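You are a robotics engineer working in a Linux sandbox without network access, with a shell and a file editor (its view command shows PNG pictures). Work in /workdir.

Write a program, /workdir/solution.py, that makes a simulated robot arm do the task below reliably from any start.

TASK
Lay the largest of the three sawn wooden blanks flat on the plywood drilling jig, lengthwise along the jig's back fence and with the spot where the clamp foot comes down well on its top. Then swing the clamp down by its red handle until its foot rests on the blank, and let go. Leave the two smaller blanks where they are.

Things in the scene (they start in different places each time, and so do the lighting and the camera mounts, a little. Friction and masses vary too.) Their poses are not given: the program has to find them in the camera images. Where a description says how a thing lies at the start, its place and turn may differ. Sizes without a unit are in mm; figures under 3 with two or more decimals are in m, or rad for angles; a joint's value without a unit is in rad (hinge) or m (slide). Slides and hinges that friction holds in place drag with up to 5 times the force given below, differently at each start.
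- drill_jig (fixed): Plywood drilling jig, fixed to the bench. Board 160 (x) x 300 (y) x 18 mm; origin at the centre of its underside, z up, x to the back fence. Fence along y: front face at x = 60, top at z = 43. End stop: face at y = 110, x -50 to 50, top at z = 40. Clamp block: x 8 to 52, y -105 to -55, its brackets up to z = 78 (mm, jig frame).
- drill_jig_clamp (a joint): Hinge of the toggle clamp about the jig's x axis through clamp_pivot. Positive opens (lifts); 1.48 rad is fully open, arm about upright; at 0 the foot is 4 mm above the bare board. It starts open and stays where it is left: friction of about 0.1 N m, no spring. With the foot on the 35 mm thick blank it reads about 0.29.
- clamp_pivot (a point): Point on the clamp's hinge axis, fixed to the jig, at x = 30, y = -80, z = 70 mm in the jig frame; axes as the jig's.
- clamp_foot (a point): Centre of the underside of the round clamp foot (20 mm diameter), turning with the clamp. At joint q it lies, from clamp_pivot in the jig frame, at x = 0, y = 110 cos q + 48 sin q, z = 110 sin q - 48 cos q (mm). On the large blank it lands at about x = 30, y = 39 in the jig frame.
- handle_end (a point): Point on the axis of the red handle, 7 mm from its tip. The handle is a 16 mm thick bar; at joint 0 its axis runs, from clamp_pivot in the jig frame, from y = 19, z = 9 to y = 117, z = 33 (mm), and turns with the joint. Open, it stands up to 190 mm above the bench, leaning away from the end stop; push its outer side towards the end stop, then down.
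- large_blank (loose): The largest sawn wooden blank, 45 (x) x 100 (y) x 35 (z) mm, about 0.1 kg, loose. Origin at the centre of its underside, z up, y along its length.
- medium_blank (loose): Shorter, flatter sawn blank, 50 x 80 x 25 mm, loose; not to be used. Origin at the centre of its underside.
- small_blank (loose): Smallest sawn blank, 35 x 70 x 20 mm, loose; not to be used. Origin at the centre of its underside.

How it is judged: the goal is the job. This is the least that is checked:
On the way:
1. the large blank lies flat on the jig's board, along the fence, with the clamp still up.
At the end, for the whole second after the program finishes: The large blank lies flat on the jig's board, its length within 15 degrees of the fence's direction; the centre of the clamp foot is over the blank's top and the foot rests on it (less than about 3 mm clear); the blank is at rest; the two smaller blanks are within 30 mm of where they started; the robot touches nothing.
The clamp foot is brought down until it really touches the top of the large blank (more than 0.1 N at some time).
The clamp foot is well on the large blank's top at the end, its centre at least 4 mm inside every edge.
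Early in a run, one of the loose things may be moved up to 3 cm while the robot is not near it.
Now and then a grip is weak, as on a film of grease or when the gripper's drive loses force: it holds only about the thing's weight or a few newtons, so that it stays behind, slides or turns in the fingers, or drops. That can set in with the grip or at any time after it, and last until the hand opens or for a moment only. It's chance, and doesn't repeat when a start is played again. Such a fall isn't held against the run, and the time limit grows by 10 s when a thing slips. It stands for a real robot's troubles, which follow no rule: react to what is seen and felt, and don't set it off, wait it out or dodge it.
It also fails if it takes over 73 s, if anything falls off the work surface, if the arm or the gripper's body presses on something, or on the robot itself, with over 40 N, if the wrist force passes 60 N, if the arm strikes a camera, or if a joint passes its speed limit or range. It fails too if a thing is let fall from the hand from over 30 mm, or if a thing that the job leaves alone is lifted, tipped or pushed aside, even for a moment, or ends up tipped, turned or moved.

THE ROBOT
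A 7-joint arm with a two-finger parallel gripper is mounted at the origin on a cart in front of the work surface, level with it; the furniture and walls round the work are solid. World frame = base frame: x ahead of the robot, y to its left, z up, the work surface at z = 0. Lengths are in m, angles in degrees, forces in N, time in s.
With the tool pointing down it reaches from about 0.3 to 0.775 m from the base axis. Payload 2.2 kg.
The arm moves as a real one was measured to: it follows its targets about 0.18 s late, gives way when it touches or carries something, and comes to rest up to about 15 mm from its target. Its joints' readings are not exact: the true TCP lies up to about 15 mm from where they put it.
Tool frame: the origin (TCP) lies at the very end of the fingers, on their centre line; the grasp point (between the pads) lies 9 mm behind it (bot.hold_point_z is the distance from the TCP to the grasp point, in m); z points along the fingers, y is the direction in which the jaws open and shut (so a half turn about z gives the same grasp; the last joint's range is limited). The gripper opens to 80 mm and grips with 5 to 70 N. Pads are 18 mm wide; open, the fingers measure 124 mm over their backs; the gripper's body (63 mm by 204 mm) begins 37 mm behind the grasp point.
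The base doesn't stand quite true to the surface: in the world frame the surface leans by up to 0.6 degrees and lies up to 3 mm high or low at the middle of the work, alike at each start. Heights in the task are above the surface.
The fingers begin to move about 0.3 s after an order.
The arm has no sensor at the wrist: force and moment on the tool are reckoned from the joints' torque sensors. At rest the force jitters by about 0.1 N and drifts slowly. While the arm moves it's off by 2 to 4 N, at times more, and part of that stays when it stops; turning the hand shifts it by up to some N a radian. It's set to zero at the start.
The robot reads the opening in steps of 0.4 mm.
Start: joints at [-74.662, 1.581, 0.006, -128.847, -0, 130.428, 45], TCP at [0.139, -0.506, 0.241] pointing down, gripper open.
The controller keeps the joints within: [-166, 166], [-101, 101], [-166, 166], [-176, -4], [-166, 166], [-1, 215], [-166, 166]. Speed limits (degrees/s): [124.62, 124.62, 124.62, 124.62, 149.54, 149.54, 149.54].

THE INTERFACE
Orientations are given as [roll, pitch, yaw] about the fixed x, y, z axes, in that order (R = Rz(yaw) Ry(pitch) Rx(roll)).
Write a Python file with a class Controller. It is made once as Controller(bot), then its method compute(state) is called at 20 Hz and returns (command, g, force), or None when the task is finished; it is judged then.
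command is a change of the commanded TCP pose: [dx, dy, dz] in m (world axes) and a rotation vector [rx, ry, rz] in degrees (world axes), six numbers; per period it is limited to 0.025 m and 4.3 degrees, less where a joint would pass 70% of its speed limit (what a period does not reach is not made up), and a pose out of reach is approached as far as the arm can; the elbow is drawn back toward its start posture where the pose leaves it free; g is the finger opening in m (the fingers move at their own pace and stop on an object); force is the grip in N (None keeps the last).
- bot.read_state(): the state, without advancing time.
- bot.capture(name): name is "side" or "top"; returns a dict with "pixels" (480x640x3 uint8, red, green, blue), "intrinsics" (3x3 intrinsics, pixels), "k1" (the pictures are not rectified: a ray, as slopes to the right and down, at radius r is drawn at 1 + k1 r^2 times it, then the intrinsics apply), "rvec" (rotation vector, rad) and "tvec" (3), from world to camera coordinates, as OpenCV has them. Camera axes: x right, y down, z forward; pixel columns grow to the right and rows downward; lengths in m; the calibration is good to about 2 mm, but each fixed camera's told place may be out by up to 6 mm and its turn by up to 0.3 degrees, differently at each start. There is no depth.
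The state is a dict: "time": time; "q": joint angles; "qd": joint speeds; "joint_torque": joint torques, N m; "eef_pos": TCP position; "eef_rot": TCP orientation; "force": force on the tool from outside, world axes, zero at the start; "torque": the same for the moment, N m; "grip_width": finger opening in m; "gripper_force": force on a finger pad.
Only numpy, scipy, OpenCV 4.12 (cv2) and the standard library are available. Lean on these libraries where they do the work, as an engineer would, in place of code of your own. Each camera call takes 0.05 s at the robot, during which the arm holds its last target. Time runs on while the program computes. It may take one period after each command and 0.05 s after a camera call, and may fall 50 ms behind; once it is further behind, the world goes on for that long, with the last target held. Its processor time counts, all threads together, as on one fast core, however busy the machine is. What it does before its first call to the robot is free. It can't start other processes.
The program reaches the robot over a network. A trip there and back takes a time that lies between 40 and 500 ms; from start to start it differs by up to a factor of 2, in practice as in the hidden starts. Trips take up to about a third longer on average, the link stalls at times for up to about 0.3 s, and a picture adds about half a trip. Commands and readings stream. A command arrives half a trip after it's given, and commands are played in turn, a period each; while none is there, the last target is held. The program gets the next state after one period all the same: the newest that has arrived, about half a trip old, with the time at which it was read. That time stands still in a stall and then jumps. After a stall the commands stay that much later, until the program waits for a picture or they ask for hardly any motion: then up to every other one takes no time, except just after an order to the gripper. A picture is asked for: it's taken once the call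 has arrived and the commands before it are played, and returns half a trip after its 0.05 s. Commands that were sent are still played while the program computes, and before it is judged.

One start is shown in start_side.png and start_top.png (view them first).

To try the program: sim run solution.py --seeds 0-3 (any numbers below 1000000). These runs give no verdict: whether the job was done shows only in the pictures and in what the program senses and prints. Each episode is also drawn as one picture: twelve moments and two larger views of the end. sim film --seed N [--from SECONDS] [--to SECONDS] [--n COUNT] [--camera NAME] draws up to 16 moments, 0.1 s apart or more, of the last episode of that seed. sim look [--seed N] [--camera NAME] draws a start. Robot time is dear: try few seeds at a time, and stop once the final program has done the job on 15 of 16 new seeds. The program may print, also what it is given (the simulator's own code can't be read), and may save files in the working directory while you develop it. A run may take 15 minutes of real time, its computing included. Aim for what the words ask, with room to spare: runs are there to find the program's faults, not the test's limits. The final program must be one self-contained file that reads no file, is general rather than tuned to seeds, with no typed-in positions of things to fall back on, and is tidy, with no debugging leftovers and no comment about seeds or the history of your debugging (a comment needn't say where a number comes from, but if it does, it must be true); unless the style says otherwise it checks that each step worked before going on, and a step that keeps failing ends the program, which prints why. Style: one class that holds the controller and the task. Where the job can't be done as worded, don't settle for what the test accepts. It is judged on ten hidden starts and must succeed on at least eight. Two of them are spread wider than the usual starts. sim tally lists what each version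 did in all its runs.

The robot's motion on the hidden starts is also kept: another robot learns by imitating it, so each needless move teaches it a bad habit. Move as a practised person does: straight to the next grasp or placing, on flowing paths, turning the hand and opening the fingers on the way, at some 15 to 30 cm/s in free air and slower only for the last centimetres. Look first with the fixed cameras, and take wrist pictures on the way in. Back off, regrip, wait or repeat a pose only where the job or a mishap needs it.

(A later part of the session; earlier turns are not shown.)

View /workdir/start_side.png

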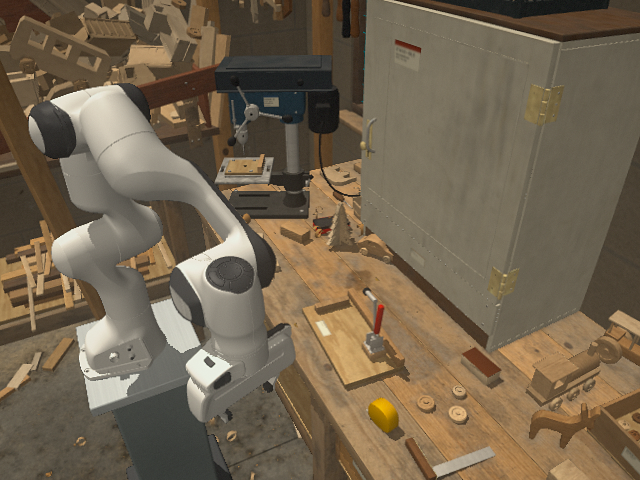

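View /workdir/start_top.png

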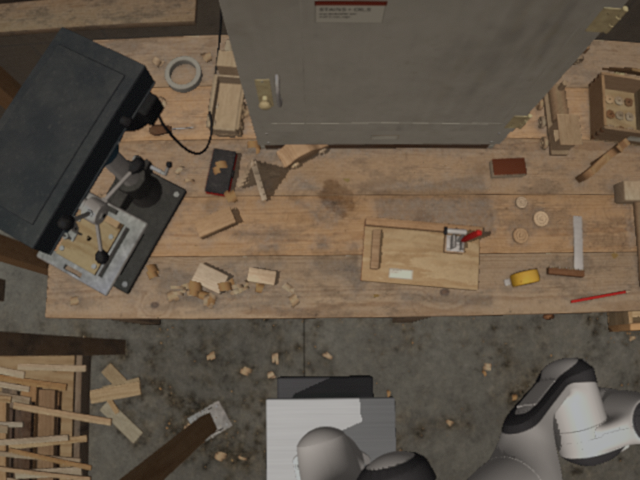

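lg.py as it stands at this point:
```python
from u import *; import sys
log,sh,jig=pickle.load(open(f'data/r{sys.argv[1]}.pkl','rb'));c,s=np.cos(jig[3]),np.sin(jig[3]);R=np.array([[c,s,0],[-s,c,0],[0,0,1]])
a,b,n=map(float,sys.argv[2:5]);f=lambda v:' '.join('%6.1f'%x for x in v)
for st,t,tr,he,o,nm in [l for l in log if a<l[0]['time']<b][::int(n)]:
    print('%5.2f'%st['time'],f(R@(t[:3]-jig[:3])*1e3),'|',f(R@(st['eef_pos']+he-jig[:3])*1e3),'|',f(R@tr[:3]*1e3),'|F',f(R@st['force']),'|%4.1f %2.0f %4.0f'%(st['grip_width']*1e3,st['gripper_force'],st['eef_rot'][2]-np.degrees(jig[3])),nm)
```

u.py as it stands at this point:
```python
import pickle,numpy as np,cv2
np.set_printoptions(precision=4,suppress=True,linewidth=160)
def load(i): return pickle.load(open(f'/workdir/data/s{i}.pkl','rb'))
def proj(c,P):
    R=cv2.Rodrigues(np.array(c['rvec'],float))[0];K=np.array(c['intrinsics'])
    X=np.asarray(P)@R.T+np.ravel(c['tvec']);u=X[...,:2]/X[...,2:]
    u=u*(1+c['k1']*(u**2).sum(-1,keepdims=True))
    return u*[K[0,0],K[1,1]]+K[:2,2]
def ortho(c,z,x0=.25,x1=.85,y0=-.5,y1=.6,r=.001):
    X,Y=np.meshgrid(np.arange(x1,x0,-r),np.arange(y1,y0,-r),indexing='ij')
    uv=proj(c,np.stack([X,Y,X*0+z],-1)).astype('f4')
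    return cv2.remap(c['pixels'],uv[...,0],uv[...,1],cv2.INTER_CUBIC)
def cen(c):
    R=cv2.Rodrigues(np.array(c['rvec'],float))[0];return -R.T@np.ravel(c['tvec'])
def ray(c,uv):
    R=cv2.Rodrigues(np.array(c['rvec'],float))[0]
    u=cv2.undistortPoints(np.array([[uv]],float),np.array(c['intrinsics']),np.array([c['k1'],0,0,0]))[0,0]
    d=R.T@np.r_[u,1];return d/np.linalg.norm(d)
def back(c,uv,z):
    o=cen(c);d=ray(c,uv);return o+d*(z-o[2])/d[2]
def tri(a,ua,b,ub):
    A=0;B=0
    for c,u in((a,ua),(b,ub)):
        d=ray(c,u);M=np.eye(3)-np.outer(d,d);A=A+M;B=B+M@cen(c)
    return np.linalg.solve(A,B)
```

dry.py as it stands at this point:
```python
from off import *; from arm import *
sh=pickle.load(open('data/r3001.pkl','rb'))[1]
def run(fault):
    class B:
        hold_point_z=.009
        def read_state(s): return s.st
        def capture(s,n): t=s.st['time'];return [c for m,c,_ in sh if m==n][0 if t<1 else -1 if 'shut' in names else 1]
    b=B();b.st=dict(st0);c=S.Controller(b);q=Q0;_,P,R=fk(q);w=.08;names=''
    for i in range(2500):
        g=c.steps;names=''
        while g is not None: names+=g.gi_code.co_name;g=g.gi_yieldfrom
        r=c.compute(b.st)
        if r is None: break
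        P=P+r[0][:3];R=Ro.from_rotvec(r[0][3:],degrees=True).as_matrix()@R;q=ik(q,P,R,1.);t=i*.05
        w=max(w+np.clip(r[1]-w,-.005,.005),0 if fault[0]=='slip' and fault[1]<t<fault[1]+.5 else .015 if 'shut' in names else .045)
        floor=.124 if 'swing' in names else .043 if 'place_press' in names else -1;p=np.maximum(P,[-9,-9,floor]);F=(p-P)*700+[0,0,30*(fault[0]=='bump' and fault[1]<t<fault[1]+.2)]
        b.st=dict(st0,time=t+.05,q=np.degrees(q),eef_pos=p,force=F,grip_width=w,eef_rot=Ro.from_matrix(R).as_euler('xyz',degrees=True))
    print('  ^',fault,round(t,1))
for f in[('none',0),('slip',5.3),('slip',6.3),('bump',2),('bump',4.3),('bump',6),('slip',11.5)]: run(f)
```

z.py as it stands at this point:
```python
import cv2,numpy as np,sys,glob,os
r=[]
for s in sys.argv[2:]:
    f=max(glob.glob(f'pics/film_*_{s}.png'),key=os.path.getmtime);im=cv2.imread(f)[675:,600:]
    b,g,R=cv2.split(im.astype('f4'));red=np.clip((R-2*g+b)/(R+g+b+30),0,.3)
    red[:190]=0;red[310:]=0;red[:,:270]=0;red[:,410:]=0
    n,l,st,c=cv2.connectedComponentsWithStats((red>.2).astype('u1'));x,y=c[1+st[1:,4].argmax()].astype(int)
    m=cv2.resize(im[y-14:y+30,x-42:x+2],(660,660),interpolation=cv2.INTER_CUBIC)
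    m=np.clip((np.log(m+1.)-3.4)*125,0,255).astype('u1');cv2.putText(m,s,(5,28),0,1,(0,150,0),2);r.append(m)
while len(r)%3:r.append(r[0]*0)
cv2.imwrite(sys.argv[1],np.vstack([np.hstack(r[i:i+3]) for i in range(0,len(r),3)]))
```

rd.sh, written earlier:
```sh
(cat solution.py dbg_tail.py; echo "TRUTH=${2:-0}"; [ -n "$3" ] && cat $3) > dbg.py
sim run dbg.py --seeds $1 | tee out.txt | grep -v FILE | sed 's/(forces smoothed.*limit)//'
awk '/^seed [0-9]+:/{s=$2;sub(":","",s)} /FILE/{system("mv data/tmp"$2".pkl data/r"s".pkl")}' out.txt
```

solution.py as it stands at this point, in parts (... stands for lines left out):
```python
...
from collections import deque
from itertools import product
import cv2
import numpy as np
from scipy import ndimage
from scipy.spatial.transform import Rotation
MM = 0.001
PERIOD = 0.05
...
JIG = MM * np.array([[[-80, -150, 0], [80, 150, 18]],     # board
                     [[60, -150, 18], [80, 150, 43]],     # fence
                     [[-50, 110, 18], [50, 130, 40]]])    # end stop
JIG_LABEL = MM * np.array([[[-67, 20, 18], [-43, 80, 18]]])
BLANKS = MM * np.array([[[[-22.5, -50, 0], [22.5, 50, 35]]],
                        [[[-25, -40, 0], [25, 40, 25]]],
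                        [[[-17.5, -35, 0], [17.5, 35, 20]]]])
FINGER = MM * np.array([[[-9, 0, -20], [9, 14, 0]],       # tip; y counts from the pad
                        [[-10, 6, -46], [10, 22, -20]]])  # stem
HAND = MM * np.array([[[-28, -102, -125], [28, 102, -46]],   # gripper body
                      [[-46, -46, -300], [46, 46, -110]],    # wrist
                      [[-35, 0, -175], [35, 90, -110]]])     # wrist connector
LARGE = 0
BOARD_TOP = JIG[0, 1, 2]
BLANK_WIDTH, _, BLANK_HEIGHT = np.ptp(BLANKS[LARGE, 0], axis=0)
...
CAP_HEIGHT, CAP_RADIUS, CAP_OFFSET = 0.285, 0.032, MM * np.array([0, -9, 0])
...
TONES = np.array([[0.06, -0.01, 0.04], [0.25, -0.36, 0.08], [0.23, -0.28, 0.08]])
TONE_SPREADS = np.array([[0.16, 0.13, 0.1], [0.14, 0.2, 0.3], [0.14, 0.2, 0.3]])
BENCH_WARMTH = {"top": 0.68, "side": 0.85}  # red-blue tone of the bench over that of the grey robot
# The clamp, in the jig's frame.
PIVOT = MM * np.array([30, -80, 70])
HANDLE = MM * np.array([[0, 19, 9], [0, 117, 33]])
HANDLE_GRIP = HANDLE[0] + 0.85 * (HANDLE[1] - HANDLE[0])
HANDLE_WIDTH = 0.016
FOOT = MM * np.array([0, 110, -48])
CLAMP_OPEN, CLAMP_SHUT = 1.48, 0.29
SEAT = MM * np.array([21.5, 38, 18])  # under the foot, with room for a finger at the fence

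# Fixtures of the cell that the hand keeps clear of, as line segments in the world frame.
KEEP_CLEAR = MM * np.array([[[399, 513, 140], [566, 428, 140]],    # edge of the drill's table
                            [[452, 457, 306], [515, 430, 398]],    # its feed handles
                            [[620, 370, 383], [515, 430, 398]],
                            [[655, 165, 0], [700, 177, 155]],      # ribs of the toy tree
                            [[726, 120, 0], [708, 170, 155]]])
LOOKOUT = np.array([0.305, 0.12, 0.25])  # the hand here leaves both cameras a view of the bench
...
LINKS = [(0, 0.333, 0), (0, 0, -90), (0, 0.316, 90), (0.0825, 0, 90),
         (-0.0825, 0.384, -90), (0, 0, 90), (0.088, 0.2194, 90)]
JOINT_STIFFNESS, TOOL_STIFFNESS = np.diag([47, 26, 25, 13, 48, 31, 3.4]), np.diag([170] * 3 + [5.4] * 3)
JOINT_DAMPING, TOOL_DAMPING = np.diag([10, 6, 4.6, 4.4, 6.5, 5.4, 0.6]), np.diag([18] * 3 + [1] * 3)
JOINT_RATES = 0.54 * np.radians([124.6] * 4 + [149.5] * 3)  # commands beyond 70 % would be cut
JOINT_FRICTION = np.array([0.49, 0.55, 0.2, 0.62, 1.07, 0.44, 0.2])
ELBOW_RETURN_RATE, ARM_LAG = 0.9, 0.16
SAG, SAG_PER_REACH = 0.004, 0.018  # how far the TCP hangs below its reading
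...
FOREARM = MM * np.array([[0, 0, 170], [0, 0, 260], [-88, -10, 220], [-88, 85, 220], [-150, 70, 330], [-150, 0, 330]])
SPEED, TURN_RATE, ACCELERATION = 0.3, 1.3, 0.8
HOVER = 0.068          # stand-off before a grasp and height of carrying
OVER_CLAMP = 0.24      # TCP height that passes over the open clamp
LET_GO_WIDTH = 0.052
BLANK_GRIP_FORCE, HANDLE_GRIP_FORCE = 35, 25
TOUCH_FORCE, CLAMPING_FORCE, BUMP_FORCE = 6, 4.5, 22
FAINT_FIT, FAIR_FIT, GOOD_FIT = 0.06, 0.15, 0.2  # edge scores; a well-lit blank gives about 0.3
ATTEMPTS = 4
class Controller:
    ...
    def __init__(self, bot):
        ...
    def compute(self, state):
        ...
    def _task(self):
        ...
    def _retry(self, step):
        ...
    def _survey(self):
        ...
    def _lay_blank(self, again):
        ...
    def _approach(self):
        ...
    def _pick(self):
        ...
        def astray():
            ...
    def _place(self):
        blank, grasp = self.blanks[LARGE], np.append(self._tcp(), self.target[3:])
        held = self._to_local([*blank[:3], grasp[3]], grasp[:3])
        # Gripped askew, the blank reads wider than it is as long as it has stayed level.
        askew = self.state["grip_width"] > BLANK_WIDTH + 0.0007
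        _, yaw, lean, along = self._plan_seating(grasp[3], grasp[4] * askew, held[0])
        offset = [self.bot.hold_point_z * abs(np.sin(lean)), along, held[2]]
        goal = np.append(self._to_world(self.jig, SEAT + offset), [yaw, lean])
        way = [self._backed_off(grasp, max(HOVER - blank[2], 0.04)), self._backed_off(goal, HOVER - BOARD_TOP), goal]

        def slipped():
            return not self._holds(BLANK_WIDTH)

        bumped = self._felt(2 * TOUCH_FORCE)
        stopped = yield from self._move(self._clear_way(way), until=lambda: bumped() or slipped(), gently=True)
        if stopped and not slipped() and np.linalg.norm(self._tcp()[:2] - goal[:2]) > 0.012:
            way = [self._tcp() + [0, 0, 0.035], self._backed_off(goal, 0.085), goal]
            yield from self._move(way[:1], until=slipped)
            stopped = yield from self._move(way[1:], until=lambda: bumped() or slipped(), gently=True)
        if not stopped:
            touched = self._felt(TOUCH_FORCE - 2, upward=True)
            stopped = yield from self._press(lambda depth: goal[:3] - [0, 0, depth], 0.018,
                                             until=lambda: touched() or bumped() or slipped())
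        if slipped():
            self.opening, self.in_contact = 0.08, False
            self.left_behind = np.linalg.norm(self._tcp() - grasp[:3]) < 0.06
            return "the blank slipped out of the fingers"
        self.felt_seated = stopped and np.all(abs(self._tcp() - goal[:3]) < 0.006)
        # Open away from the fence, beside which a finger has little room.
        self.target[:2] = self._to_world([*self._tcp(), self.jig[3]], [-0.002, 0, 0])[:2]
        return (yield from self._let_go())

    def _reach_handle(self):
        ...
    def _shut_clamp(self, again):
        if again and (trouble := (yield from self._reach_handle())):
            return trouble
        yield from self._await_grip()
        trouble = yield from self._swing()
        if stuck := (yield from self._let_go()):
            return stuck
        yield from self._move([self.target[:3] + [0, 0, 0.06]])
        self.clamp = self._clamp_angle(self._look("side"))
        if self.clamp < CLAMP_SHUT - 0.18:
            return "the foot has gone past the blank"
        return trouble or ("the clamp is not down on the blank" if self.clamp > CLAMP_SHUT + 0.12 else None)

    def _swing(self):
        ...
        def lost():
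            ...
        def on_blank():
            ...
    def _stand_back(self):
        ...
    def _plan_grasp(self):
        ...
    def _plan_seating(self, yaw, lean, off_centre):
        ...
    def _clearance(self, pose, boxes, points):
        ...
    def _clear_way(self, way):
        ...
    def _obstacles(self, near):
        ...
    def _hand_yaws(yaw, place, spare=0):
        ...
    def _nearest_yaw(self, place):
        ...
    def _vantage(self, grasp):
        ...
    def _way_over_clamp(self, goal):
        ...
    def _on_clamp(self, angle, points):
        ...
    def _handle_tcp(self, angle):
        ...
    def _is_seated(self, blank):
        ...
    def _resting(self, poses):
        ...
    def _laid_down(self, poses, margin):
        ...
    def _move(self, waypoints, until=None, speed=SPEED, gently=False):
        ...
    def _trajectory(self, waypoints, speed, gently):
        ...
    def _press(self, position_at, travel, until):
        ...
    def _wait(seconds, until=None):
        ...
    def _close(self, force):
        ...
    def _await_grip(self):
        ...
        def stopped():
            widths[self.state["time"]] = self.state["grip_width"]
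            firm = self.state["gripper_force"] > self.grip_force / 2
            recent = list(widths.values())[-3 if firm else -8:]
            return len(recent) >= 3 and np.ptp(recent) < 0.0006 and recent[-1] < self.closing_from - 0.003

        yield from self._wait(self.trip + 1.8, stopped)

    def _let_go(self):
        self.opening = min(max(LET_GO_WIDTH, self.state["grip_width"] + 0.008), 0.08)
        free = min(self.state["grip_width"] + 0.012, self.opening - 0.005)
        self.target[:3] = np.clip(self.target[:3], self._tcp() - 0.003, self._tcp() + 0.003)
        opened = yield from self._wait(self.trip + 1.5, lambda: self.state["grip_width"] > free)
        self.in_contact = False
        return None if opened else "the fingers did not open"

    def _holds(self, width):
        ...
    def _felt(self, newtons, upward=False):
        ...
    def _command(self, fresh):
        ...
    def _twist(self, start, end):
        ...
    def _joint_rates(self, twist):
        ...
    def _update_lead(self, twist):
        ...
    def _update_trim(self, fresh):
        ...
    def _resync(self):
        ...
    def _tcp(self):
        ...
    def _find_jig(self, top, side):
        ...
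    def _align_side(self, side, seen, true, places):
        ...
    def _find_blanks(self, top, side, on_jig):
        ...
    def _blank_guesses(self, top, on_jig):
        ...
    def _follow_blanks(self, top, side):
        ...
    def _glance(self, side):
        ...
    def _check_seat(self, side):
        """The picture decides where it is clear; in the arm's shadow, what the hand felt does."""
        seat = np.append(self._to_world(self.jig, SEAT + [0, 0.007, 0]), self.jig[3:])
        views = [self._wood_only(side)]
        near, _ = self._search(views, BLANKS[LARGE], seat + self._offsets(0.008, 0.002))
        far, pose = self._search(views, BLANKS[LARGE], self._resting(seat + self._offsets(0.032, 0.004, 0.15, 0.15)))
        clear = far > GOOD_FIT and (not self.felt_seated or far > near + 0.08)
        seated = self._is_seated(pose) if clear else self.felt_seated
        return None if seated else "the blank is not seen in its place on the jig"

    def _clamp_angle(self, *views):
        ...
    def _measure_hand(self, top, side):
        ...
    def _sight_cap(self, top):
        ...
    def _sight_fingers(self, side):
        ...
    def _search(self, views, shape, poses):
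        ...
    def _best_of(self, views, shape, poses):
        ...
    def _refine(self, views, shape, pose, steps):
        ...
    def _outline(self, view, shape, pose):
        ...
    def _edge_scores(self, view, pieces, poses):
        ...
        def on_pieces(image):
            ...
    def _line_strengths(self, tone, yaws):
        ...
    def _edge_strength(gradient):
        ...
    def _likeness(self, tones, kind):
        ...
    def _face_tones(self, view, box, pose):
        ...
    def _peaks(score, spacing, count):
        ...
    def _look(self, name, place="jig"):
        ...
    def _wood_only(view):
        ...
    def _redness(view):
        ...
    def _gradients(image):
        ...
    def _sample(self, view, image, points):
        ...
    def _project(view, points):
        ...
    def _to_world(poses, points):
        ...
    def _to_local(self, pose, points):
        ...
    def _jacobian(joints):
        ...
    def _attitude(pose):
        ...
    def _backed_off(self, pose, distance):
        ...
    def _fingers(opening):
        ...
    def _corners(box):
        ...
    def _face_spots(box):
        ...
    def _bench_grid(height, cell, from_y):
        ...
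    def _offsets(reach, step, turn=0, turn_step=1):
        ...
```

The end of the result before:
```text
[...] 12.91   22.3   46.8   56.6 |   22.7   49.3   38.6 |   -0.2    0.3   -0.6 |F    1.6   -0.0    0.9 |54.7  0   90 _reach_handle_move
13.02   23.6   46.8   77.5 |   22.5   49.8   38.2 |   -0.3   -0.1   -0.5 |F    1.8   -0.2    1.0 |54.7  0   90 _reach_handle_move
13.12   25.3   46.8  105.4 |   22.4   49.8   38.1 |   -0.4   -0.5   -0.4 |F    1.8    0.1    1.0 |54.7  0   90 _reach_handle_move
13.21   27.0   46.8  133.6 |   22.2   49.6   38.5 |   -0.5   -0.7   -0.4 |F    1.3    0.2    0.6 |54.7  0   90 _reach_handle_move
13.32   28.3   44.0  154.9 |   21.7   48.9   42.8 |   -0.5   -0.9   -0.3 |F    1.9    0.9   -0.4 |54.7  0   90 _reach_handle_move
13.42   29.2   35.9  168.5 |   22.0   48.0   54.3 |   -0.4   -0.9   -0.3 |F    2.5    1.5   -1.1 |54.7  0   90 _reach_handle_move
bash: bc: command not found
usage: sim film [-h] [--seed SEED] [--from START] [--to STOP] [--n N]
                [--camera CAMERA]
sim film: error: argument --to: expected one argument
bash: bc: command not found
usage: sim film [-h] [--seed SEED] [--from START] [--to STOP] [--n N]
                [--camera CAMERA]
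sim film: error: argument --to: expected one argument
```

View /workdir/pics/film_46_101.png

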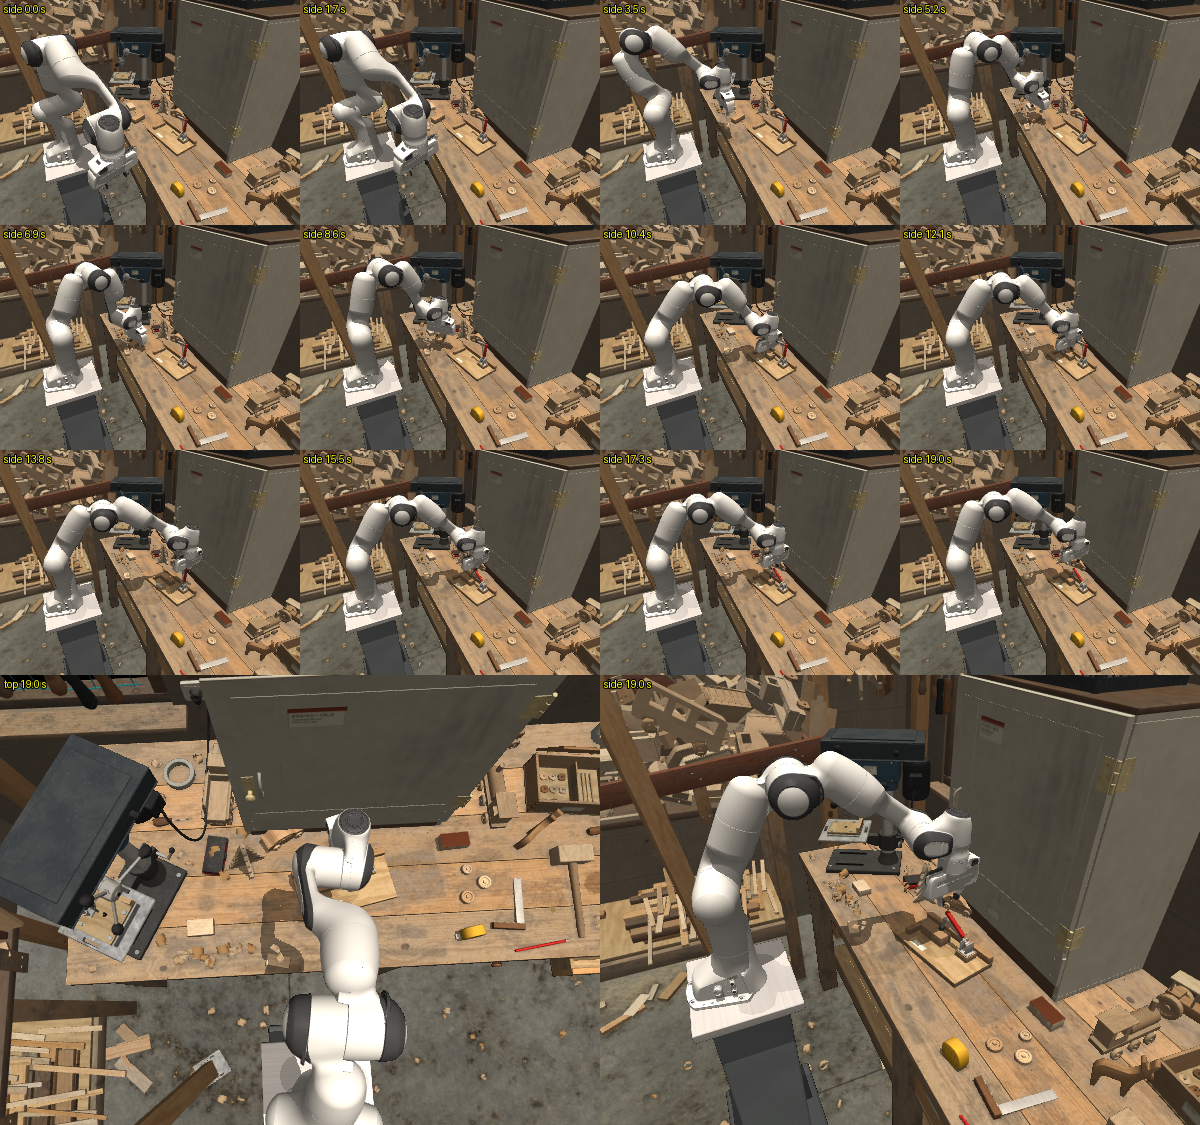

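```bash
cd /workdir && cp solution.py v13.py; bash rd.sh 101 1; python3 lg.py 101 6.3 8.3 3;echo; python3 lg.py 101 10.3 18.5 2
```

```text
seed 101: ran (21.56 s, 0.58 s of it while the program computed)
  peaks : {'wrist_N': 15.61, 'joint_speed': 0.56}
  printed:
    angle 1.36
    grasp [501.4 153.6  19. ] [21.7  0. ] 0.078
    follow False ['0.30', '0.32'] [[1, 0, 0], [0, 0, 0], [0, 0, 0]] cap/fing True True
    hand [-2.2  6.1 -7.1] trip 0.19
    grasp [502.1 153.6  19. ] [21.7  0. ] 0.078
    grasp [476.8 156.2  19. ] [26.3  0. ] 0.078
    letgo 10.4 [19.4 46.  40.9] he [-2.2  6.1 -7.1] F [ 1.2 -4.3  6.8] 0.04524
    letgo 15.8 [ 32.5   7.5 117.6] he [-0.3  6.5 -7.1] F [-3.9 -4.2 15.9] 0.01508
    angle 0.28
    end 17.3583
    truth 0.25 [17.9 46.3 18. ] 1.5
    truth 0.34 [16.6 48.3 18. ] -6.1
    Done: the large blank is clamped.
seed 101 drawn, picture: /workdir/pics/film_59_101.png
1 run
 6.34  -74.6  299.7   21.7 |  -75.4  301.0   40.4 |   -2.1   -2.0    1.1 |F   -3.6   -4.0   -0.5 |78.0  0   13 _pick_move
 6.47  -74.6  299.7   19.0 |  -77.0  300.3   31.5 |   -1.6   -2.2    1.1 |F   -3.2   -4.2    0.0 |78.0  0   13 _pick_wait
 6.63  -74.6  299.7   19.0 |  -77.4  299.7   24.7 |   -1.1   -2.2    1.1 |F   -2.8   -4.2    0.9 |78.0  0   13 _pick_wait
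 6.78  -74.6  299.7   19.0 |  -77.4  299.5   20.8 |   -0.5   -2.2    1.1 |F   -2.4   -3.6    0.8 |78.0  0   13 _pick_await_grip_wait
 6.94  -74.6  299.7   19.0 |  -77.3  298.8   19.8 |    0.1   -2.0    1.1 |F   -2.4   -3.7    1.2 |78.0  0   13 _pick_await_grip_wait
 7.09  -74.6  299.7   19.0 |  -76.9  297.6   19.9 |    0.6   -1.7    1.1 |F   -2.6   -3.2    1.0 |66.4  0   14 _pick_await_grip_wait
 7.24  -74.6  299.7   19.0 |  -76.7  297.1   19.8 |    1.1   -1.1    1.1 |F   -3.0   -3.3    1.0 |51.6  0   14 _pick_await_grip_wait
 7.39  -74.6  299.7   19.0 |  -76.5  297.6   19.7 |    1.5   -0.6    1.0 |F   -4.1   -3.4    2.3 |45.2 34   14 _pick_await_grip_wait
 7.53  -74.9  299.4   30.6 |  -76.1  297.9   19.7 |    1.7   -0.2    0.8 |F   -4.1   -3.3    2.8 |45.2 34   14 _place_move
 7.69  -75.6  298.3   58.8 |  -75.8  298.2   19.8 |    1.7    0.2    0.6 |F   -3.6   -3.4    0.1 |45.2 34   14 _place_move
 7.84  -73.6  291.4   77.8 |  -75.9  298.9   22.0 |    1.7    0.3    0.6 |F   -3.3   -2.5   -1.3 |45.2 34   14 _place_move
 7.98  -68.5  277.4   86.4 |  -75.0  296.6   36.2 |    1.6    0.6    0.5 |F   -3.2   -3.3   -2.6 |45.2 34   14 _place_move
 8.14  -59.4  253.8   87.7 |  -71.0  294.7   64.1 |    1.0    0.8    0.5 |F   -3.7   -2.9    0.7 |45.2 34   18 _place_move
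 8.29  -48.4  225.4   87.7 |  -67.1  287.0   83.0 |    0.4    0.2    0.1 |F   -3.4   -3.3   -0.0 |45.2 34   24 _place_move

10.34   21.5   45.0   31.5 |   19.3   45.9   44.5 |   -1.8    0.5   -0.2 |F    1.2   -4.9    0.1 |45.2 34   90 _place_press
10.44   17.4   46.0   37.9 |   19.4   46.0   40.9 |   -1.7    0.5   -0.2 |F    0.1   -5.0    4.4 |45.2 34   90 _place_let_go_let_go_wait
10.53   17.4   46.0   37.9 |   20.1   45.9   40.8 |   -1.7    0.5   -0.2 |F    0.1   -5.1    4.3 |45.2 34   90 _place_let_go_let_go_wait
10.64   17.4   46.0   37.9 |   20.3   45.8   40.7 |   -1.7    0.5   -0.2 |F    0.2   -4.7    3.8 |45.2 34   90 _place_let_go_let_go_wait
10.73   17.4   46.0   37.9 |   20.5   45.9   40.5 |   -1.7    0.5   -0.2 |F    0.1   -4.8    4.3 |45.2 34   90 _place_let_go_let_go_wait
10.82   17.4   46.0   37.9 |   20.7   46.0   40.3 |   -1.7    0.5   -0.2 |F    0.3   -4.8    5.6 |45.2 34   90 _place_let_go_let_go_wait
10.93   17.4   46.0   37.9 |   20.8   45.9   40.2 |   -1.7    0.5   -0.2 |F    0.5   -5.4    5.8 |45.2 34   90 _place_let_go_let_go_wait
11.04   17.4   46.0   37.9 |   20.2   45.7   40.9 |   -1.7    0.5   -0.2 |F    1.7   -5.3    2.0 |45.2 34   90 _place_let_go_let_go_wait
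11.14   17.4   46.0   37.9 |   19.5   45.9   40.8 |   -1.7    0.5   -0.2 |F    1.7   -5.7    0.3 |45.6  0   90 _place_let_go_let_go_wait
11.24   17.9   46.0   43.6 |   18.0   46.6   39.5 |   -1.7    0.4   -0.5 |F    0.5   -4.9   -0.4 |51.6  0   90 _reach_handle_move
11.32   19.0   46.0   56.9 |   17.0   47.1   38.6 |   -1.6    0.2   -0.6 |F    0.6   -5.0   -0.0 |52.8  0   90 _reach_handle_move
11.44   20.8   46.0   77.6 |   16.3   47.5   37.9 |   -1.2    0.0   -0.5 |F    0.6   -4.7    0.3 |53.2  0   90 _reach_handle_move
11.53   23.3   46.0  105.3 |   16.3   47.5   37.8 |   -0.9   -0.2   -0.4 |F    0.7   -4.9    0.3 |53.2  0   90 _reach_handle_move
11.64   25.7   46.0  133.4 |   16.2   47.5   37.6 |   -0.6   -0.3   -0.3 |F    0.6   -4.9    0.4 |53.2  0   90 _reach_handle_move
11.73   27.6   43.5  154.7 |   16.3   47.4   37.9 |   -0.3   -0.5   -0.2 |F    0.1   -5.0   -0.1 |53.2  0   90 _reach_handle_move
11.83   28.9   35.5  168.3 |   16.8   47.2   40.6 |   -0.3   -0.5   -0.2 |F   -0.0   -4.3   -0.8 |53.2  0   90 _reach_handle_move
11.94   29.7   22.4  175.8 |   17.4   47.2   50.2 |   -0.2   -0.5   -0.2 |F    0.1   -4.0   -0.2 |53.2  0   90 _reach_handle_move
12.04   30.0    2.3  177.4 |   18.5   47.3   67.7 |   -0.1   -0.5   -0.2 |F   -0.4   -4.0   -1.7 |53.2  0   90 _reach_handle_move
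12.14   30.0  -24.8  174.4 |   21.1   46.8   93.5 |   -0.1   -0.4   -0.2 |F   -1.4   -4.6   -3.0 |53.2  0   90 _reach_handle_move
12.23   30.0  -49.9  171.6 |   24.8   45.8  121.1 |   -0.1   -0.4   -0.1 |F    1.6   -5.9   -1.6 |53.2  0   90 _reach_handle_move
12.33   30.0  -67.6  169.6 |   28.3   43.4  149.0 |   -0.1   -0.4   -0.1 |F    3.3   -4.7    1.0 |53.2  0   90 _reach_handle_move
12.44   30.0  -78.1  168.4 |   30.8   36.9  170.4 |   -0.2   -0.6   -0.3 |F    1.3   -3.5    1.4 |53.2  0   90 _reach_handle_move
12.54   30.0  -84.0  167.8 |   32.6   25.9  180.0 |   -0.3   -0.8   -0.5 |F    1.4   -2.7   -1.0 |53.2  0   90 _reach_handle_move
12.62   30.0  -87.3  167.4 |   33.2   11.7  182.8 |   -0.4   -0.8   -0.7 |F    0.9   -3.9   -0.4 |53.2  0   90 _reach_handle_move
12.73   30.0  -87.3  167.4 |   33.9  -13.8  181.2 |   -0.5   -0.7   -0.7 |F    1.1   -2.3    1.6 |53.2  0   90 _await_grip_wait
13.35   30.0  -87.3  167.4 |   29.0  -90.1  165.7 |   -0.6   -0.6   -0.6 |F    0.7   -3.3   -2.1 |53.2  0   90 _await_grip_wait
13.45   30.0  -87.3  167.4 |   29.2  -90.3  166.2 |   -0.6   -0.3   -0.5 |F    0.9   -3.6   -2.1 |49.0  0   90 _await_grip_wait
13.55   30.0  -87.3  167.4 |   29.2  -90.3  166.3 |   -0.6    0.2   -0.3 |F    1.0   -3.7   -1.9 |40.0  0   90 _await_grip_wait
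13.65   30.0  -87.3  167.4 |   29.3  -90.2  166.3 |   -0.5    0.7   -0.2 |F    1.1   -3.5   -1.9 |30.2  0   90 _await_grip_wait
13.74   30.0  -87.3  167.4 |   29.6  -89.7  166.3 |   -0.5    1.0   -0.1 |F    0.3   -3.9   -1.8 |20.7  0   90 _await_grip_wait
13.85   30.0  -87.3  167.4 |   28.0  -89.6  166.2 |   -0.3    1.3    0.1 |F   -1.5   -5.6    0.1 |15.1 25   90 _await_grip_wait
13.94   30.0  -81.5  167.5 |   30.0  -89.6  166.2 |   -0.3    1.3    0.1 |F   -2.2   -4.8   -2.6 |15.1 25   90 _swing_move
14.04   30.0  -68.5  166.9 |   30.0  -89.6  166.2 |   -0.2    1.2    0.1 |F   -1.9   -4.8   -2.4 |15.1 25   90 _swing_move
14.13   30.0  -54.0  164.3 |   30.0  -89.6  166.2 |   -0.2    1.1    0.1 |F   -1.6   -4.6   -2.3 |15.1 25   90 _swing_move
14.25   30.0  -40.0  159.7 |   30.0  -89.2  166.2 |   -0.2    1.0    0.1 |F    1.4   -8.2   -3.0 |15.1 25   90 _swing_move
14.34   30.0  -26.8  153.2 |   30.1  -85.7  166.4 |   -0.2    0.9    0.1 |F    1.7  -10.9   -2.8 |15.1 25   90 _swing_move
14.43   30.0  -14.6  145.0 |   30.4  -77.6  166.3 |   -0.2    0.8    0.0 |F   -0.4  -12.5   -0.9 |15.1 25   89 _swing_move
14.54   30.0   -3.6  135.2 |   30.7  -63.4  164.7 |   -0.2    0.7    0.0 |F   -1.5  -11.8    0.1 |15.1 25   89 _swing_move
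14.65   30.0    5.2  124.8 |   31.0  -47.6  160.6 |   -0.1    0.6    0.0 |F   -1.8  -10.8    1.0 |15.1 25   89 _swing_move
14.74   30.0    9.7  118.2 |   31.3  -35.1  155.4 |   -0.1    0.6    0.0 |F   -2.4  -10.6    2.7 |15.1 25   89 _swing_move
14.85   30.0   12.1  114.4 |   31.6  -21.8  147.5 |   -0.1    0.6    0.0 |F   -4.1   -8.8    7.0 |15.1 25   89 _swing_move
14.95   30.0   12.9  113.1 |   31.9  -11.1  139.3 |   -0.1    0.6    0.0 |F    0.6  -11.3    4.6 |15.1 25   89 _swing_press
15.04   30.0   14.1  111.0 |   32.2   -3.5  131.9 |   -0.1    0.6    0.0 |F    0.2  -10.2    4.5 |15.1 25   89 _swing_press
15.15   30.0   15.2  108.7 |   32.4    2.5  124.8 |   -0.1    0.6    0.0 |F    1.1  -10.2    6.3 |15.1 25   90 _swing_press
15.24   30.0   16.3  106.5 |   32.4    5.2  121.1 |   -0.1    0.6    0.0 |F    0.4   -9.0    5.8 |15.1 25   90 _swing_press
15.35   30.0   17.4  104.2 |   32.5    6.5  119.3 |   -0.1    0.6    0.0 |F    0.1   -9.0    6.4 |15.1 25   89 _swing_press
15.45   30.0   18.4  101.9 |   32.5    7.0  118.5 |   -0.1    0.5    0.0 |F    0.0   -8.6    6.8 |15.1 25   89 _swing_press
15.55   30.0   19.3   99.6 |   32.5    7.5  117.8 |   -0.1    0.5    0.0 |F   -1.6   -8.4   10.1 |15.1 25   89 _swing_press
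15.65   30.0   20.2   97.2 |   32.5    7.5  117.8 |   -0.1    0.5    0.0 |F   -1.8   -8.1   11.2 |15.1 25   89 _swing_press
15.74   30.0   21.0   94.9 |   32.5    7.5  117.7 |   -0.1    0.5    0.0 |F   -2.7   -8.0   13.1 |15.1 25   89 _swing_press
15.84   30.2   11.1  114.6 |   32.5    7.6  117.6 |   -0.1    0.4    0.0 |F   -3.5   -7.8   15.0 |15.1 25   89 _let_go_let_go_wait
15.94   30.2   11.1  114.6 |   32.5    7.6  117.5 |   -0.1    0.4    0.0 |F   -4.5   -7.9   16.9 |15.1 25   89 _let_go_let_go_wait
16.04   30.2   11.1  114.6 |   32.6    7.6  117.7 |   -0.1    0.4    0.0 |F   -3.1   -8.6   11.7 |15.1 25   89 _let_go_let_go_wait
16.15   30.2   11.1  114.6 |   32.5    7.3  118.0 |   -0.1    0.4    0.0 |F    1.8   -6.9    3.1 |15.1 25   89 _let_go_let_go_wait
16.23   30.2   11.1  114.6 |   32.5    7.3  118.1 |   -0.1    0.4    0.0 |F    2.0   -6.8    2.2 |15.1 25   89 _let_go_let_go_wait
16.34   30.2   11.1  114.6 |   31.6    8.0  117.6 |   -0.1    0.4    0.0 |F    0.2   -5.2    2.4 |21.5  0   90 _let_go_let_go_wait
16.45   30.2   11.1  116.4 |   31.0    9.0  117.2 |   -0.1    0.6   -0.2 |F    0.2   -5.6    1.9 |31.7  0   90 _move
16.55   30.2   11.1  125.2 |   30.9    9.4  117.1 |   -0.2    0.8   -0.5 |F    0.4   -5.5    1.8 |41.8  0   90 _move
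16.65   30.2   11.1  140.8 |   30.8    9.5  117.1 |   -0.2    0.9   -0.7 |F    0.5   -5.6    1.9 |50.1  0   90 _move
16.73   30.2   11.1  156.6 |   30.7    9.6  117.1 |   -0.3    1.0   -0.9 |F    0.7   -5.9    1.8 |51.6  0   90 _move
16.84   30.2   11.1  166.1 |   30.2    9.8  118.2 |   -0.3    1.1   -0.9 |F    0.7   -5.5    1.0 |52.0  0   90 _move
16.95   30.2   11.1  171.5 |   29.6   10.1  125.3 |   -0.2    1.1   -0.8 |F   -0.3   -5.6   -0.3 |52.0  0   90 _move
17.04   30.2   11.1  174.6 |   29.8    9.9  137.3 |   -0.1    1.2   -0.8 |F   -0.1   -4.4    0.5 |52.0  0   90 _move
17.41   30.2   11.1  180.5 |   30.8   10.3  176.6 |   -0.2    1.3   -1.3 |F   -0.2   -4.2    1.9 |52.0  0   90 
17.51   30.2   11.1  193.8 |   30.7   10.4  177.0 |   -0.2    1.2   -1.7 |F   -0.1   -4.1    0.9 |52.0  0   90 
17.60   30.0   11.4  213.7 |   30.5   10.5  176.9 |   -0.2    1.1   -2.0 |F   -0.4   -4.0    1.4 |52.0  0   90 
17.70   26.4   15.1  228.8 |   30.3   10.6  177.0 |   -0.2    1.1   -1.9 |F   -0.1   -4.1    1.0 |52.0  0   90 
17.80   18.6   23.1  237.7 |   30.0   10.6  180.4 |   -0.2    1.0   -1.8 |F    0.1   -4.6    0.4 |52.0  0   90 
17.91    6.0   36.2  240.9 |   29.8   10.6  192.1 |   -0.1    1.0   -1.5 |F   -0.7   -4.9    0.4 |52.0  0   90 
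17.99  -12.1   54.9  241.5 |   28.4   11.5  205.8 |   -0.0    0.9   -1.3 |F   -0.3   -5.3    1.3 |52.0  0   90 
18.11  -32.5   76.0  242.2 |   24.0   15.7  226.1 |    0.0    0.8   -1.1 |F    0.1   -7.8    1.6 |52.0  0   90 
18.20  -52.9   97.1  243.0 |   16.2   23.7  237.2 |   -0.0    0.8   -1.1 |F    0.7   -6.5    1.2 |52.0  0   90 
18.31  -73.2  118.1  243.7 |    0.9   40.2  243.3 |   -0.0    0.8   -1.2 |F    0.9   -4.8    1.0 |52.0  0   90 
18.41  -93.6  139.2  244.4 |  -16.7   60.3  245.0 |   -0.0    0.6   -1.2 |F   -0.5   -4.9    1.1 |52.0  0   90
```

```bash
cd /workdir && cat > cmp.py <<'E'
from u import *
log,sh,jig=pickle.load(open('data/r101.pkl','rb'))
c,s=np.cos(jig[3]),np.sin(jig[3]);R=np.array([[c,-s,0],[s,c,0],[0,0,1]])
def ort(cam,im,z):
    X,Y=np.meshgrid(np.arange(.1,-.1,-.0004),np.arange(.15,-.05,-.0004),indexing='ij')
    uv=proj(cam,np.stack([X,Y,X*0+z],-1)@R.T+jig[:3]).astype('f4')
    return cv2.remap(im,uv[...,0],uv[...,1],cv2.INTER_CUBIC)
top,side=sh[-2][1],sh[-1][1]
old=cv2.resize(cv2.imread('pics/film_46_101.png')[675:,600:],(640,480),interpolation=cv2.INTER_CUBIC)
m=np.hstack([ort(top,top['pixels'][...,::-1].copy(),.053),ort(side,side['pixels'][...,::-1].copy(),.053),ort(side,old,.053)])
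cv2.imwrite('m.png',np.clip((np.log(m+1.)-3.4)*120,0,255).astype('u1'))
E
python3 cmp.py
```

View /workdir/m.png

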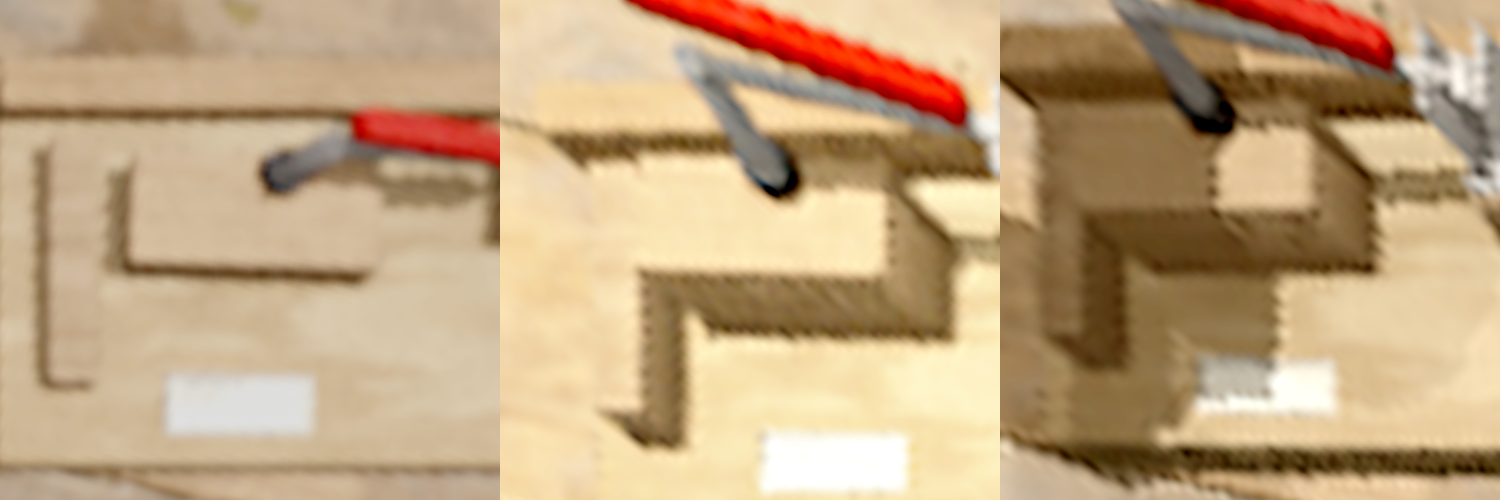

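```bash
cd /workdir && python3 - <<'E'
s=open('solution.py').read()
def rep(a,b):
    global s
    assert s.count(a)==1,a
    s=s.replace(a,b)
rep("""SEAT = MM * np.array([21.5, 38, 18])  # under the foot, with room for a finger at the fence
""","""SEAT = MM * np.array([29, 38, 18])  # the blank's place under the foot
SLIDE = 0.009  # it is set down this far short, so that the finger behind it misses the fence
""")
rep("""abs(np.sin(lean)), along, held[2]]""","""abs(np.sin(lean)) - SLIDE, along, held[2]]""")
rep("""        # Open away from the fence, beside which a finger has little room.
        self.target[:2] = self._to_world([*self._tcp(), self.jig[3]], [-0.002, 0, 0])[:2]
""","""        self._ease_off()
        if self.felt_seated:
            # The arm gives if the fence stops the finger first; the foot's spot is then covered too.
            yield from self._move([self._to_world([*goal[:2], self.target[2], self.jig[3]], [SLIDE, 0, 0])])
""")
rep("""        trouble = yield from self._swing()
""","""        trouble = yield from self._swing()
        self._ease_off()
""")
rep("""        self.target[:3] = np.clip(self.target[:3], self._tcp() - 0.003, self._tcp() + 0.003)
""","")
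rep("""    def _let_go(self):
""","""    def _ease_off(self):
        self.target[:3] = np.clip(self.target[:3], self._tcp() - 0.003, self._tcp() + 0.003)

    def _let_go(self):
""")
rep("SEAT + [0, 0.007, 0]","SEAT + [-0.003, 0.007, 0]")
open('solution.py','w').write(s)
E
OMP_NUM_THREADS=1 python3 dry.py | grep -c Done && bash rd.sh 108-109 1; for s in 108 109; do python3 lg.py $s 8 13 2 | grep -B2 -A14 -m1 '_place_press'; echo; done
```

```text
7
seed 108: ran (20.18 s, 0.62 s of it while the program computed)
  peaks : {'wrist_N': 20.33, 'joint_speed': 0.51}
  printed:
    angle 1.41
    grasp [503.  157.5  19. ] [73.2  0. ] 0.078
    follow True ['0.29', '0.31'] [[-20, -9, 2], [0, 0, 0], [1, 3, 2]] cap/fing True True
    hand [-0.4  2.3 -6.8] trip 0.15
    grasp [483.  148.9  19. ] [74.8  0. ] 0.078
    letgo 9.3 [20.3 42.  38.1] he [-0.4  2.3 -6.8] F [-2.2  1.3  4.8] 0.044863
    letgo 14.5 [ 31.8   9.  116.7] he [-2.3  2.2 -6.8] F [-1.8 -3.2  9.4] 0.01508
    angle 0.28
    end 16.125
    truth 0.30 [23.6 48.1 18. ] -3.1
    truth 0.30 [22.8 46.  18. ] -1.5
    Done: the large blank is clamped.
seed 109: ran (19.58 s, 0.62 s of it while the program computed)
  peaks : {'wrist_N': 17.26, 'joint_speed': 0.57}
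  printed:
    angle 1.33
    grasp [508.2 222.6  19. ] [-56.5   0. ] 0.078
    follow False ['0.27', '0.31'] [[-1, 2, -1], [0, 0, 0], [0, 1, 0]] cap/fing True True
    hand [-6.3  0.5 -8.9] trip 0.14
    grasp [507.  224.7  19. ] [-57.3   0. ] 0.078
    grasp [492.4 219.2  19. ] [-55.   0.] 0.078
    letgo 9.9 [19.4 50.1 35.4] he [-6.3  0.5 -8.9] F [-1.3  3.1  5.7] 0.044863
    letgo 14.8 [ 32.1   9.7 116.7] he [-7.2  0.5 -8.9] F [-4.4 -5.7 11.1] 0.01508
    angle 0.25
    end 16.1833
    truth 0.22 [23.6 37.  18. ] 1.6
    truth 0.35 [23.5 34.3 18. ] 1.5
    Done: the large blank is clamped.
seed 108 drawn, picture: /workdir/pics/film_61_108.png
seed 109 drawn, picture: /workdir/pics/film_61_109.png
2 run
 8.72   20.0   40.0   40.4 |   19.1   39.6   57.2 |   -0.3    1.1   -0.7 |F   -1.0   -3.8   -2.1 |44.9 35   90 _place_move
 8.81   20.0   40.0   37.4 |   18.8   40.8   49.5 |   -0.1    1.1   -0.6 |F   -1.8   -5.2   -1.9 |44.9 35   90 _place_move
 8.93   20.0   40.0   36.0 |   18.6   42.0   42.4 |    0.0    1.0   -0.6 |F   -0.7   -4.2   -0.9 |44.9 35   90 _place_press
 9.03   20.0   40.0   33.5 |   18.7   42.4   38.5 |    0.0    1.0   -0.6 |F   -1.3   -3.6    0.1 |44.9 35   90 _place_press
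 9.12   24.1   40.0   34.8 |   19.7   42.1   38.2 |    0.0    0.9   -0.6 |F   -1.3   -4.0    0.7 |44.9 35   90 _place_move
 9.21   27.8   40.0   34.8 |   20.1   42.0   38.2 |    0.0    0.9   -0.6 |F   -1.5   -3.5    1.2 |44.9 35   90 _place_move
 9.32   29.0   40.0   34.8 |   20.3   42.0   38.1 |    0.0    0.9   -0.6 |F   -2.2   -3.6    1.7 |44.9 35   90 _place_let_go_let_go_wait
 9.43   29.0   40.0   34.8 |   22.3   41.3   38.2 |    0.0    0.9   -0.6 |F   -2.8   -3.4    0.8 |44.9 35   90 _place_let_go_let_go_wait
 9.53   29.0   40.0   34.8 |   25.4   40.7   38.2 |    0.0    0.9   -0.6 |F   -1.9   -3.6    1.5 |44.9 35   90 _place_let_go_let_go_wait
 9.57   29.0   40.0   34.8 |   26.7   40.6   38.2 |    0.0    0.9   -0.6 |F   -1.9   -3.5    1.0 |44.9 35   90 _place_let_go_let_go_wait
 9.72   29.0   40.0   34.8 |   28.4   40.6   38.2 |    0.0    0.9   -0.6 |F   -3.7   -3.4    1.2 |44.9 37   90 _place_let_go_let_go_wait
 9.82   29.0   40.0   34.8 |   27.3   40.5   37.9 |    0.0    0.9   -0.6 |F  -12.3   -2.3    7.1 |47.5  5   90 _place_let_go_let_go_wait
 9.91   29.0   40.0   40.5 |   25.0   40.2   37.6 |    0.3    0.8   -1.0 |F  -10.1   -2.7    7.8 |52.0  5   90 _reach_handle_move
10.03   29.1   40.0   53.9 |   24.6   40.2   37.7 |    0.9    0.7   -1.4 |F   -9.2   -2.9    7.1 |52.8  5   90 _reach_handle_move
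10.12   29.3   40.0   74.8 |   24.6   40.2   37.7 |    1.4    0.6   -1.2 |F   -8.5   -3.2    5.7 |52.8  5   90 _reach_handle_move
10.22   29.5   40.0  102.8 |   24.6   40.2   37.9 |    1.9    0.5   -1.0 |F   -3.8   -4.4   -1.6 |52.8  2   90 _reach_handle_move
10.32   29.7   40.0  131.3 |   24.6   40.3   39.1 |    2.2    0.3   -0.8 |F   -2.0   -3.9   -4.1 |52.8  1   90 _reach_handle_move

 9.24   20.0   47.8   39.4 |   20.2   46.8   60.1 |    0.0    1.5   -0.7 |F    0.3   -1.9    0.3 |44.9 21  -90 _place_move
 9.34   20.0   47.8   36.6 |   19.0   47.5   51.6 |    0.2    1.7   -0.7 |F   -0.2   -2.3    0.3 |44.9 21  -90 _place_move
 9.44   20.0   47.8   35.4 |   18.3   48.5   44.8 |    0.2    1.7   -0.7 |F   -0.3   -0.8    0.4 |44.9 21  -90 _place_press
 9.53   20.0   47.8   32.9 |   18.1   49.4   40.1 |    0.2    1.7   -0.7 |F   -0.4   -0.7    0.9 |44.9 21  -90 _place_press
 9.64   21.6   47.8   33.3 |   18.2   50.0   36.3 |    0.2    1.6   -0.7 |F   -1.8   -0.2    4.5 |44.9 21  -90 _place_move
 9.73   26.2   47.8   33.3 |   18.8   50.1   35.6 |    0.2    1.6   -0.7 |F   -1.4    0.4    3.9 |44.9 21  -90 _place_move
 9.84   29.0   47.8   33.3 |   19.3   50.1   35.5 |    0.2    1.6   -0.7 |F   -1.7    0.2    5.2 |44.9 21  -90 _place_move
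 9.93   29.0   47.8   33.3 |   19.5   50.1   35.2 |    0.2    1.6   -0.7 |F   -1.7    0.1    4.8 |44.9 21  -90 _place_let_go_let_go_wait
10.04   29.0   47.8   33.3 |   21.1   50.1   35.2 |    0.2    1.6   -0.7 |F   -1.4    0.2    4.5 |44.9 21  -90 _place_let_go_let_go_wait
10.14   29.0   47.8   33.3 |   24.5   50.1   35.2 |    0.2    1.6   -0.7 |F   -1.2   -0.3    3.5 |44.9 21  -90 _place_let_go_let_go_wait
10.24   29.0   47.8   33.3 |   27.6   50.1   35.2 |    0.2    1.6   -0.7 |F   -0.8    0.4    2.5 |44.9 21  -90 _place_let_go_let_go_wait
10.33   29.0   47.8   33.3 |   28.1   50.1   35.0 |    0.2    1.6   -0.7 |F   -1.7    0.4    2.7 |44.9 21  -90 _place_let_go_let_go_wait
10.39   29.0   47.8   33.3 |   28.1   50.1   34.9 |    0.2    1.6   -0.7 |F   -1.3    0.4    1.7 |44.9  5  -90 _place_let_go_let_go_wait
10.54   29.0   47.8   39.1 |   24.7   50.1   34.6 |    0.6    1.1   -0.8 |F   -8.9    0.6   11.3 |52.0  5  -90 _reach_handle_move
10.64   29.1   47.8   52.5 |   24.4   50.1   34.6 |    1.2    0.7   -1.0 |F   -8.9    0.2   11.7 |52.8  5  -90 _reach_handle_move
10.74   29.3   47.8   73.6 |   24.4   50.1   34.6 |    1.7    0.2   -1.1 |F   -9.1    0.2   11.7 |52.8  6  -90 _reach_handle_move
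10.79   29.5   47.8  101.7 |   24.4   50.1   34.7 |    1.8    0.0   -0.9 |F   -7.2    0.4    7.5 |52.8  4  -90 _reach_handle_move
```

```bash
cd /workdir && python3 - <<'E'
s=open('solution.py').read()
def rep(a,b):
    global s
    assert s.count(a)==1,a
    s=s.replace(a,b)
rep("[29, 38, 18]","[27.5, 38, 18]")
rep("SLIDE = 0.009 ","SLIDE = 0.008 ")
rep("""            # The arm gives if the fence stops the finger first; the foot's spot is then covered too.
            yield from self._move([self._to_world([*goal[:2], self.target[2], self.jig[3]], [SLIDE, 0, 0])])
        return (yield from self._let_go())
""","""            # The fence may stop the finger first, which also leaves the blank well under the foot.
            yield from self._move([np.append(goal[:2], self.target[2]) + SLIDE * to_fence])
        return (yield from self._let_go(shift=-0.003 * to_fence))
""")
rep("""        self._ease_off()
        if self.felt_seated:""","""        self._ease_off()
        to_fence = self._to_world([0, 0, 0, self.jig[3]], [1, 0, 0])
        if self.felt_seated:""")
rep("""    def _let_go(self):
""","""    def _let_go(self, shift=0):
        \"\"\"Open the fingers, shifting the hand just as they part to make room for them.\"\"\"
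""")
rep("""        opened = yield from self._wait(self.trip + 1.5,""","""        yield from self._wait(0.2)
        self.target[:3] += shift
        opened = yield from self._wait(self.trip + 1.3,""")
open('solution.py','w').write(s)
E
awk 'length>120{print FNR}' solution.py; OMP_NUM_THREADS=1 python3 dry.py | grep -c Done && sim run solution.py --seeds 200-205 | grep -v drawn; sim tally | tail -1; python3 z.py m1.png 200 201 202 203 204 205
```

View /workdir/m1.png

```text
0
The program as it stands hasn't run.
Traceback (most recent call last):
  File "/workdir/z.py", line 4, in <module>
    f=max(glob.glob(f'pics/film_*_{s}.png'),key=os.path.getmtime);im=cv2.imread(f)[675:,600:]
ValueError: max() iterable argument is empty
```

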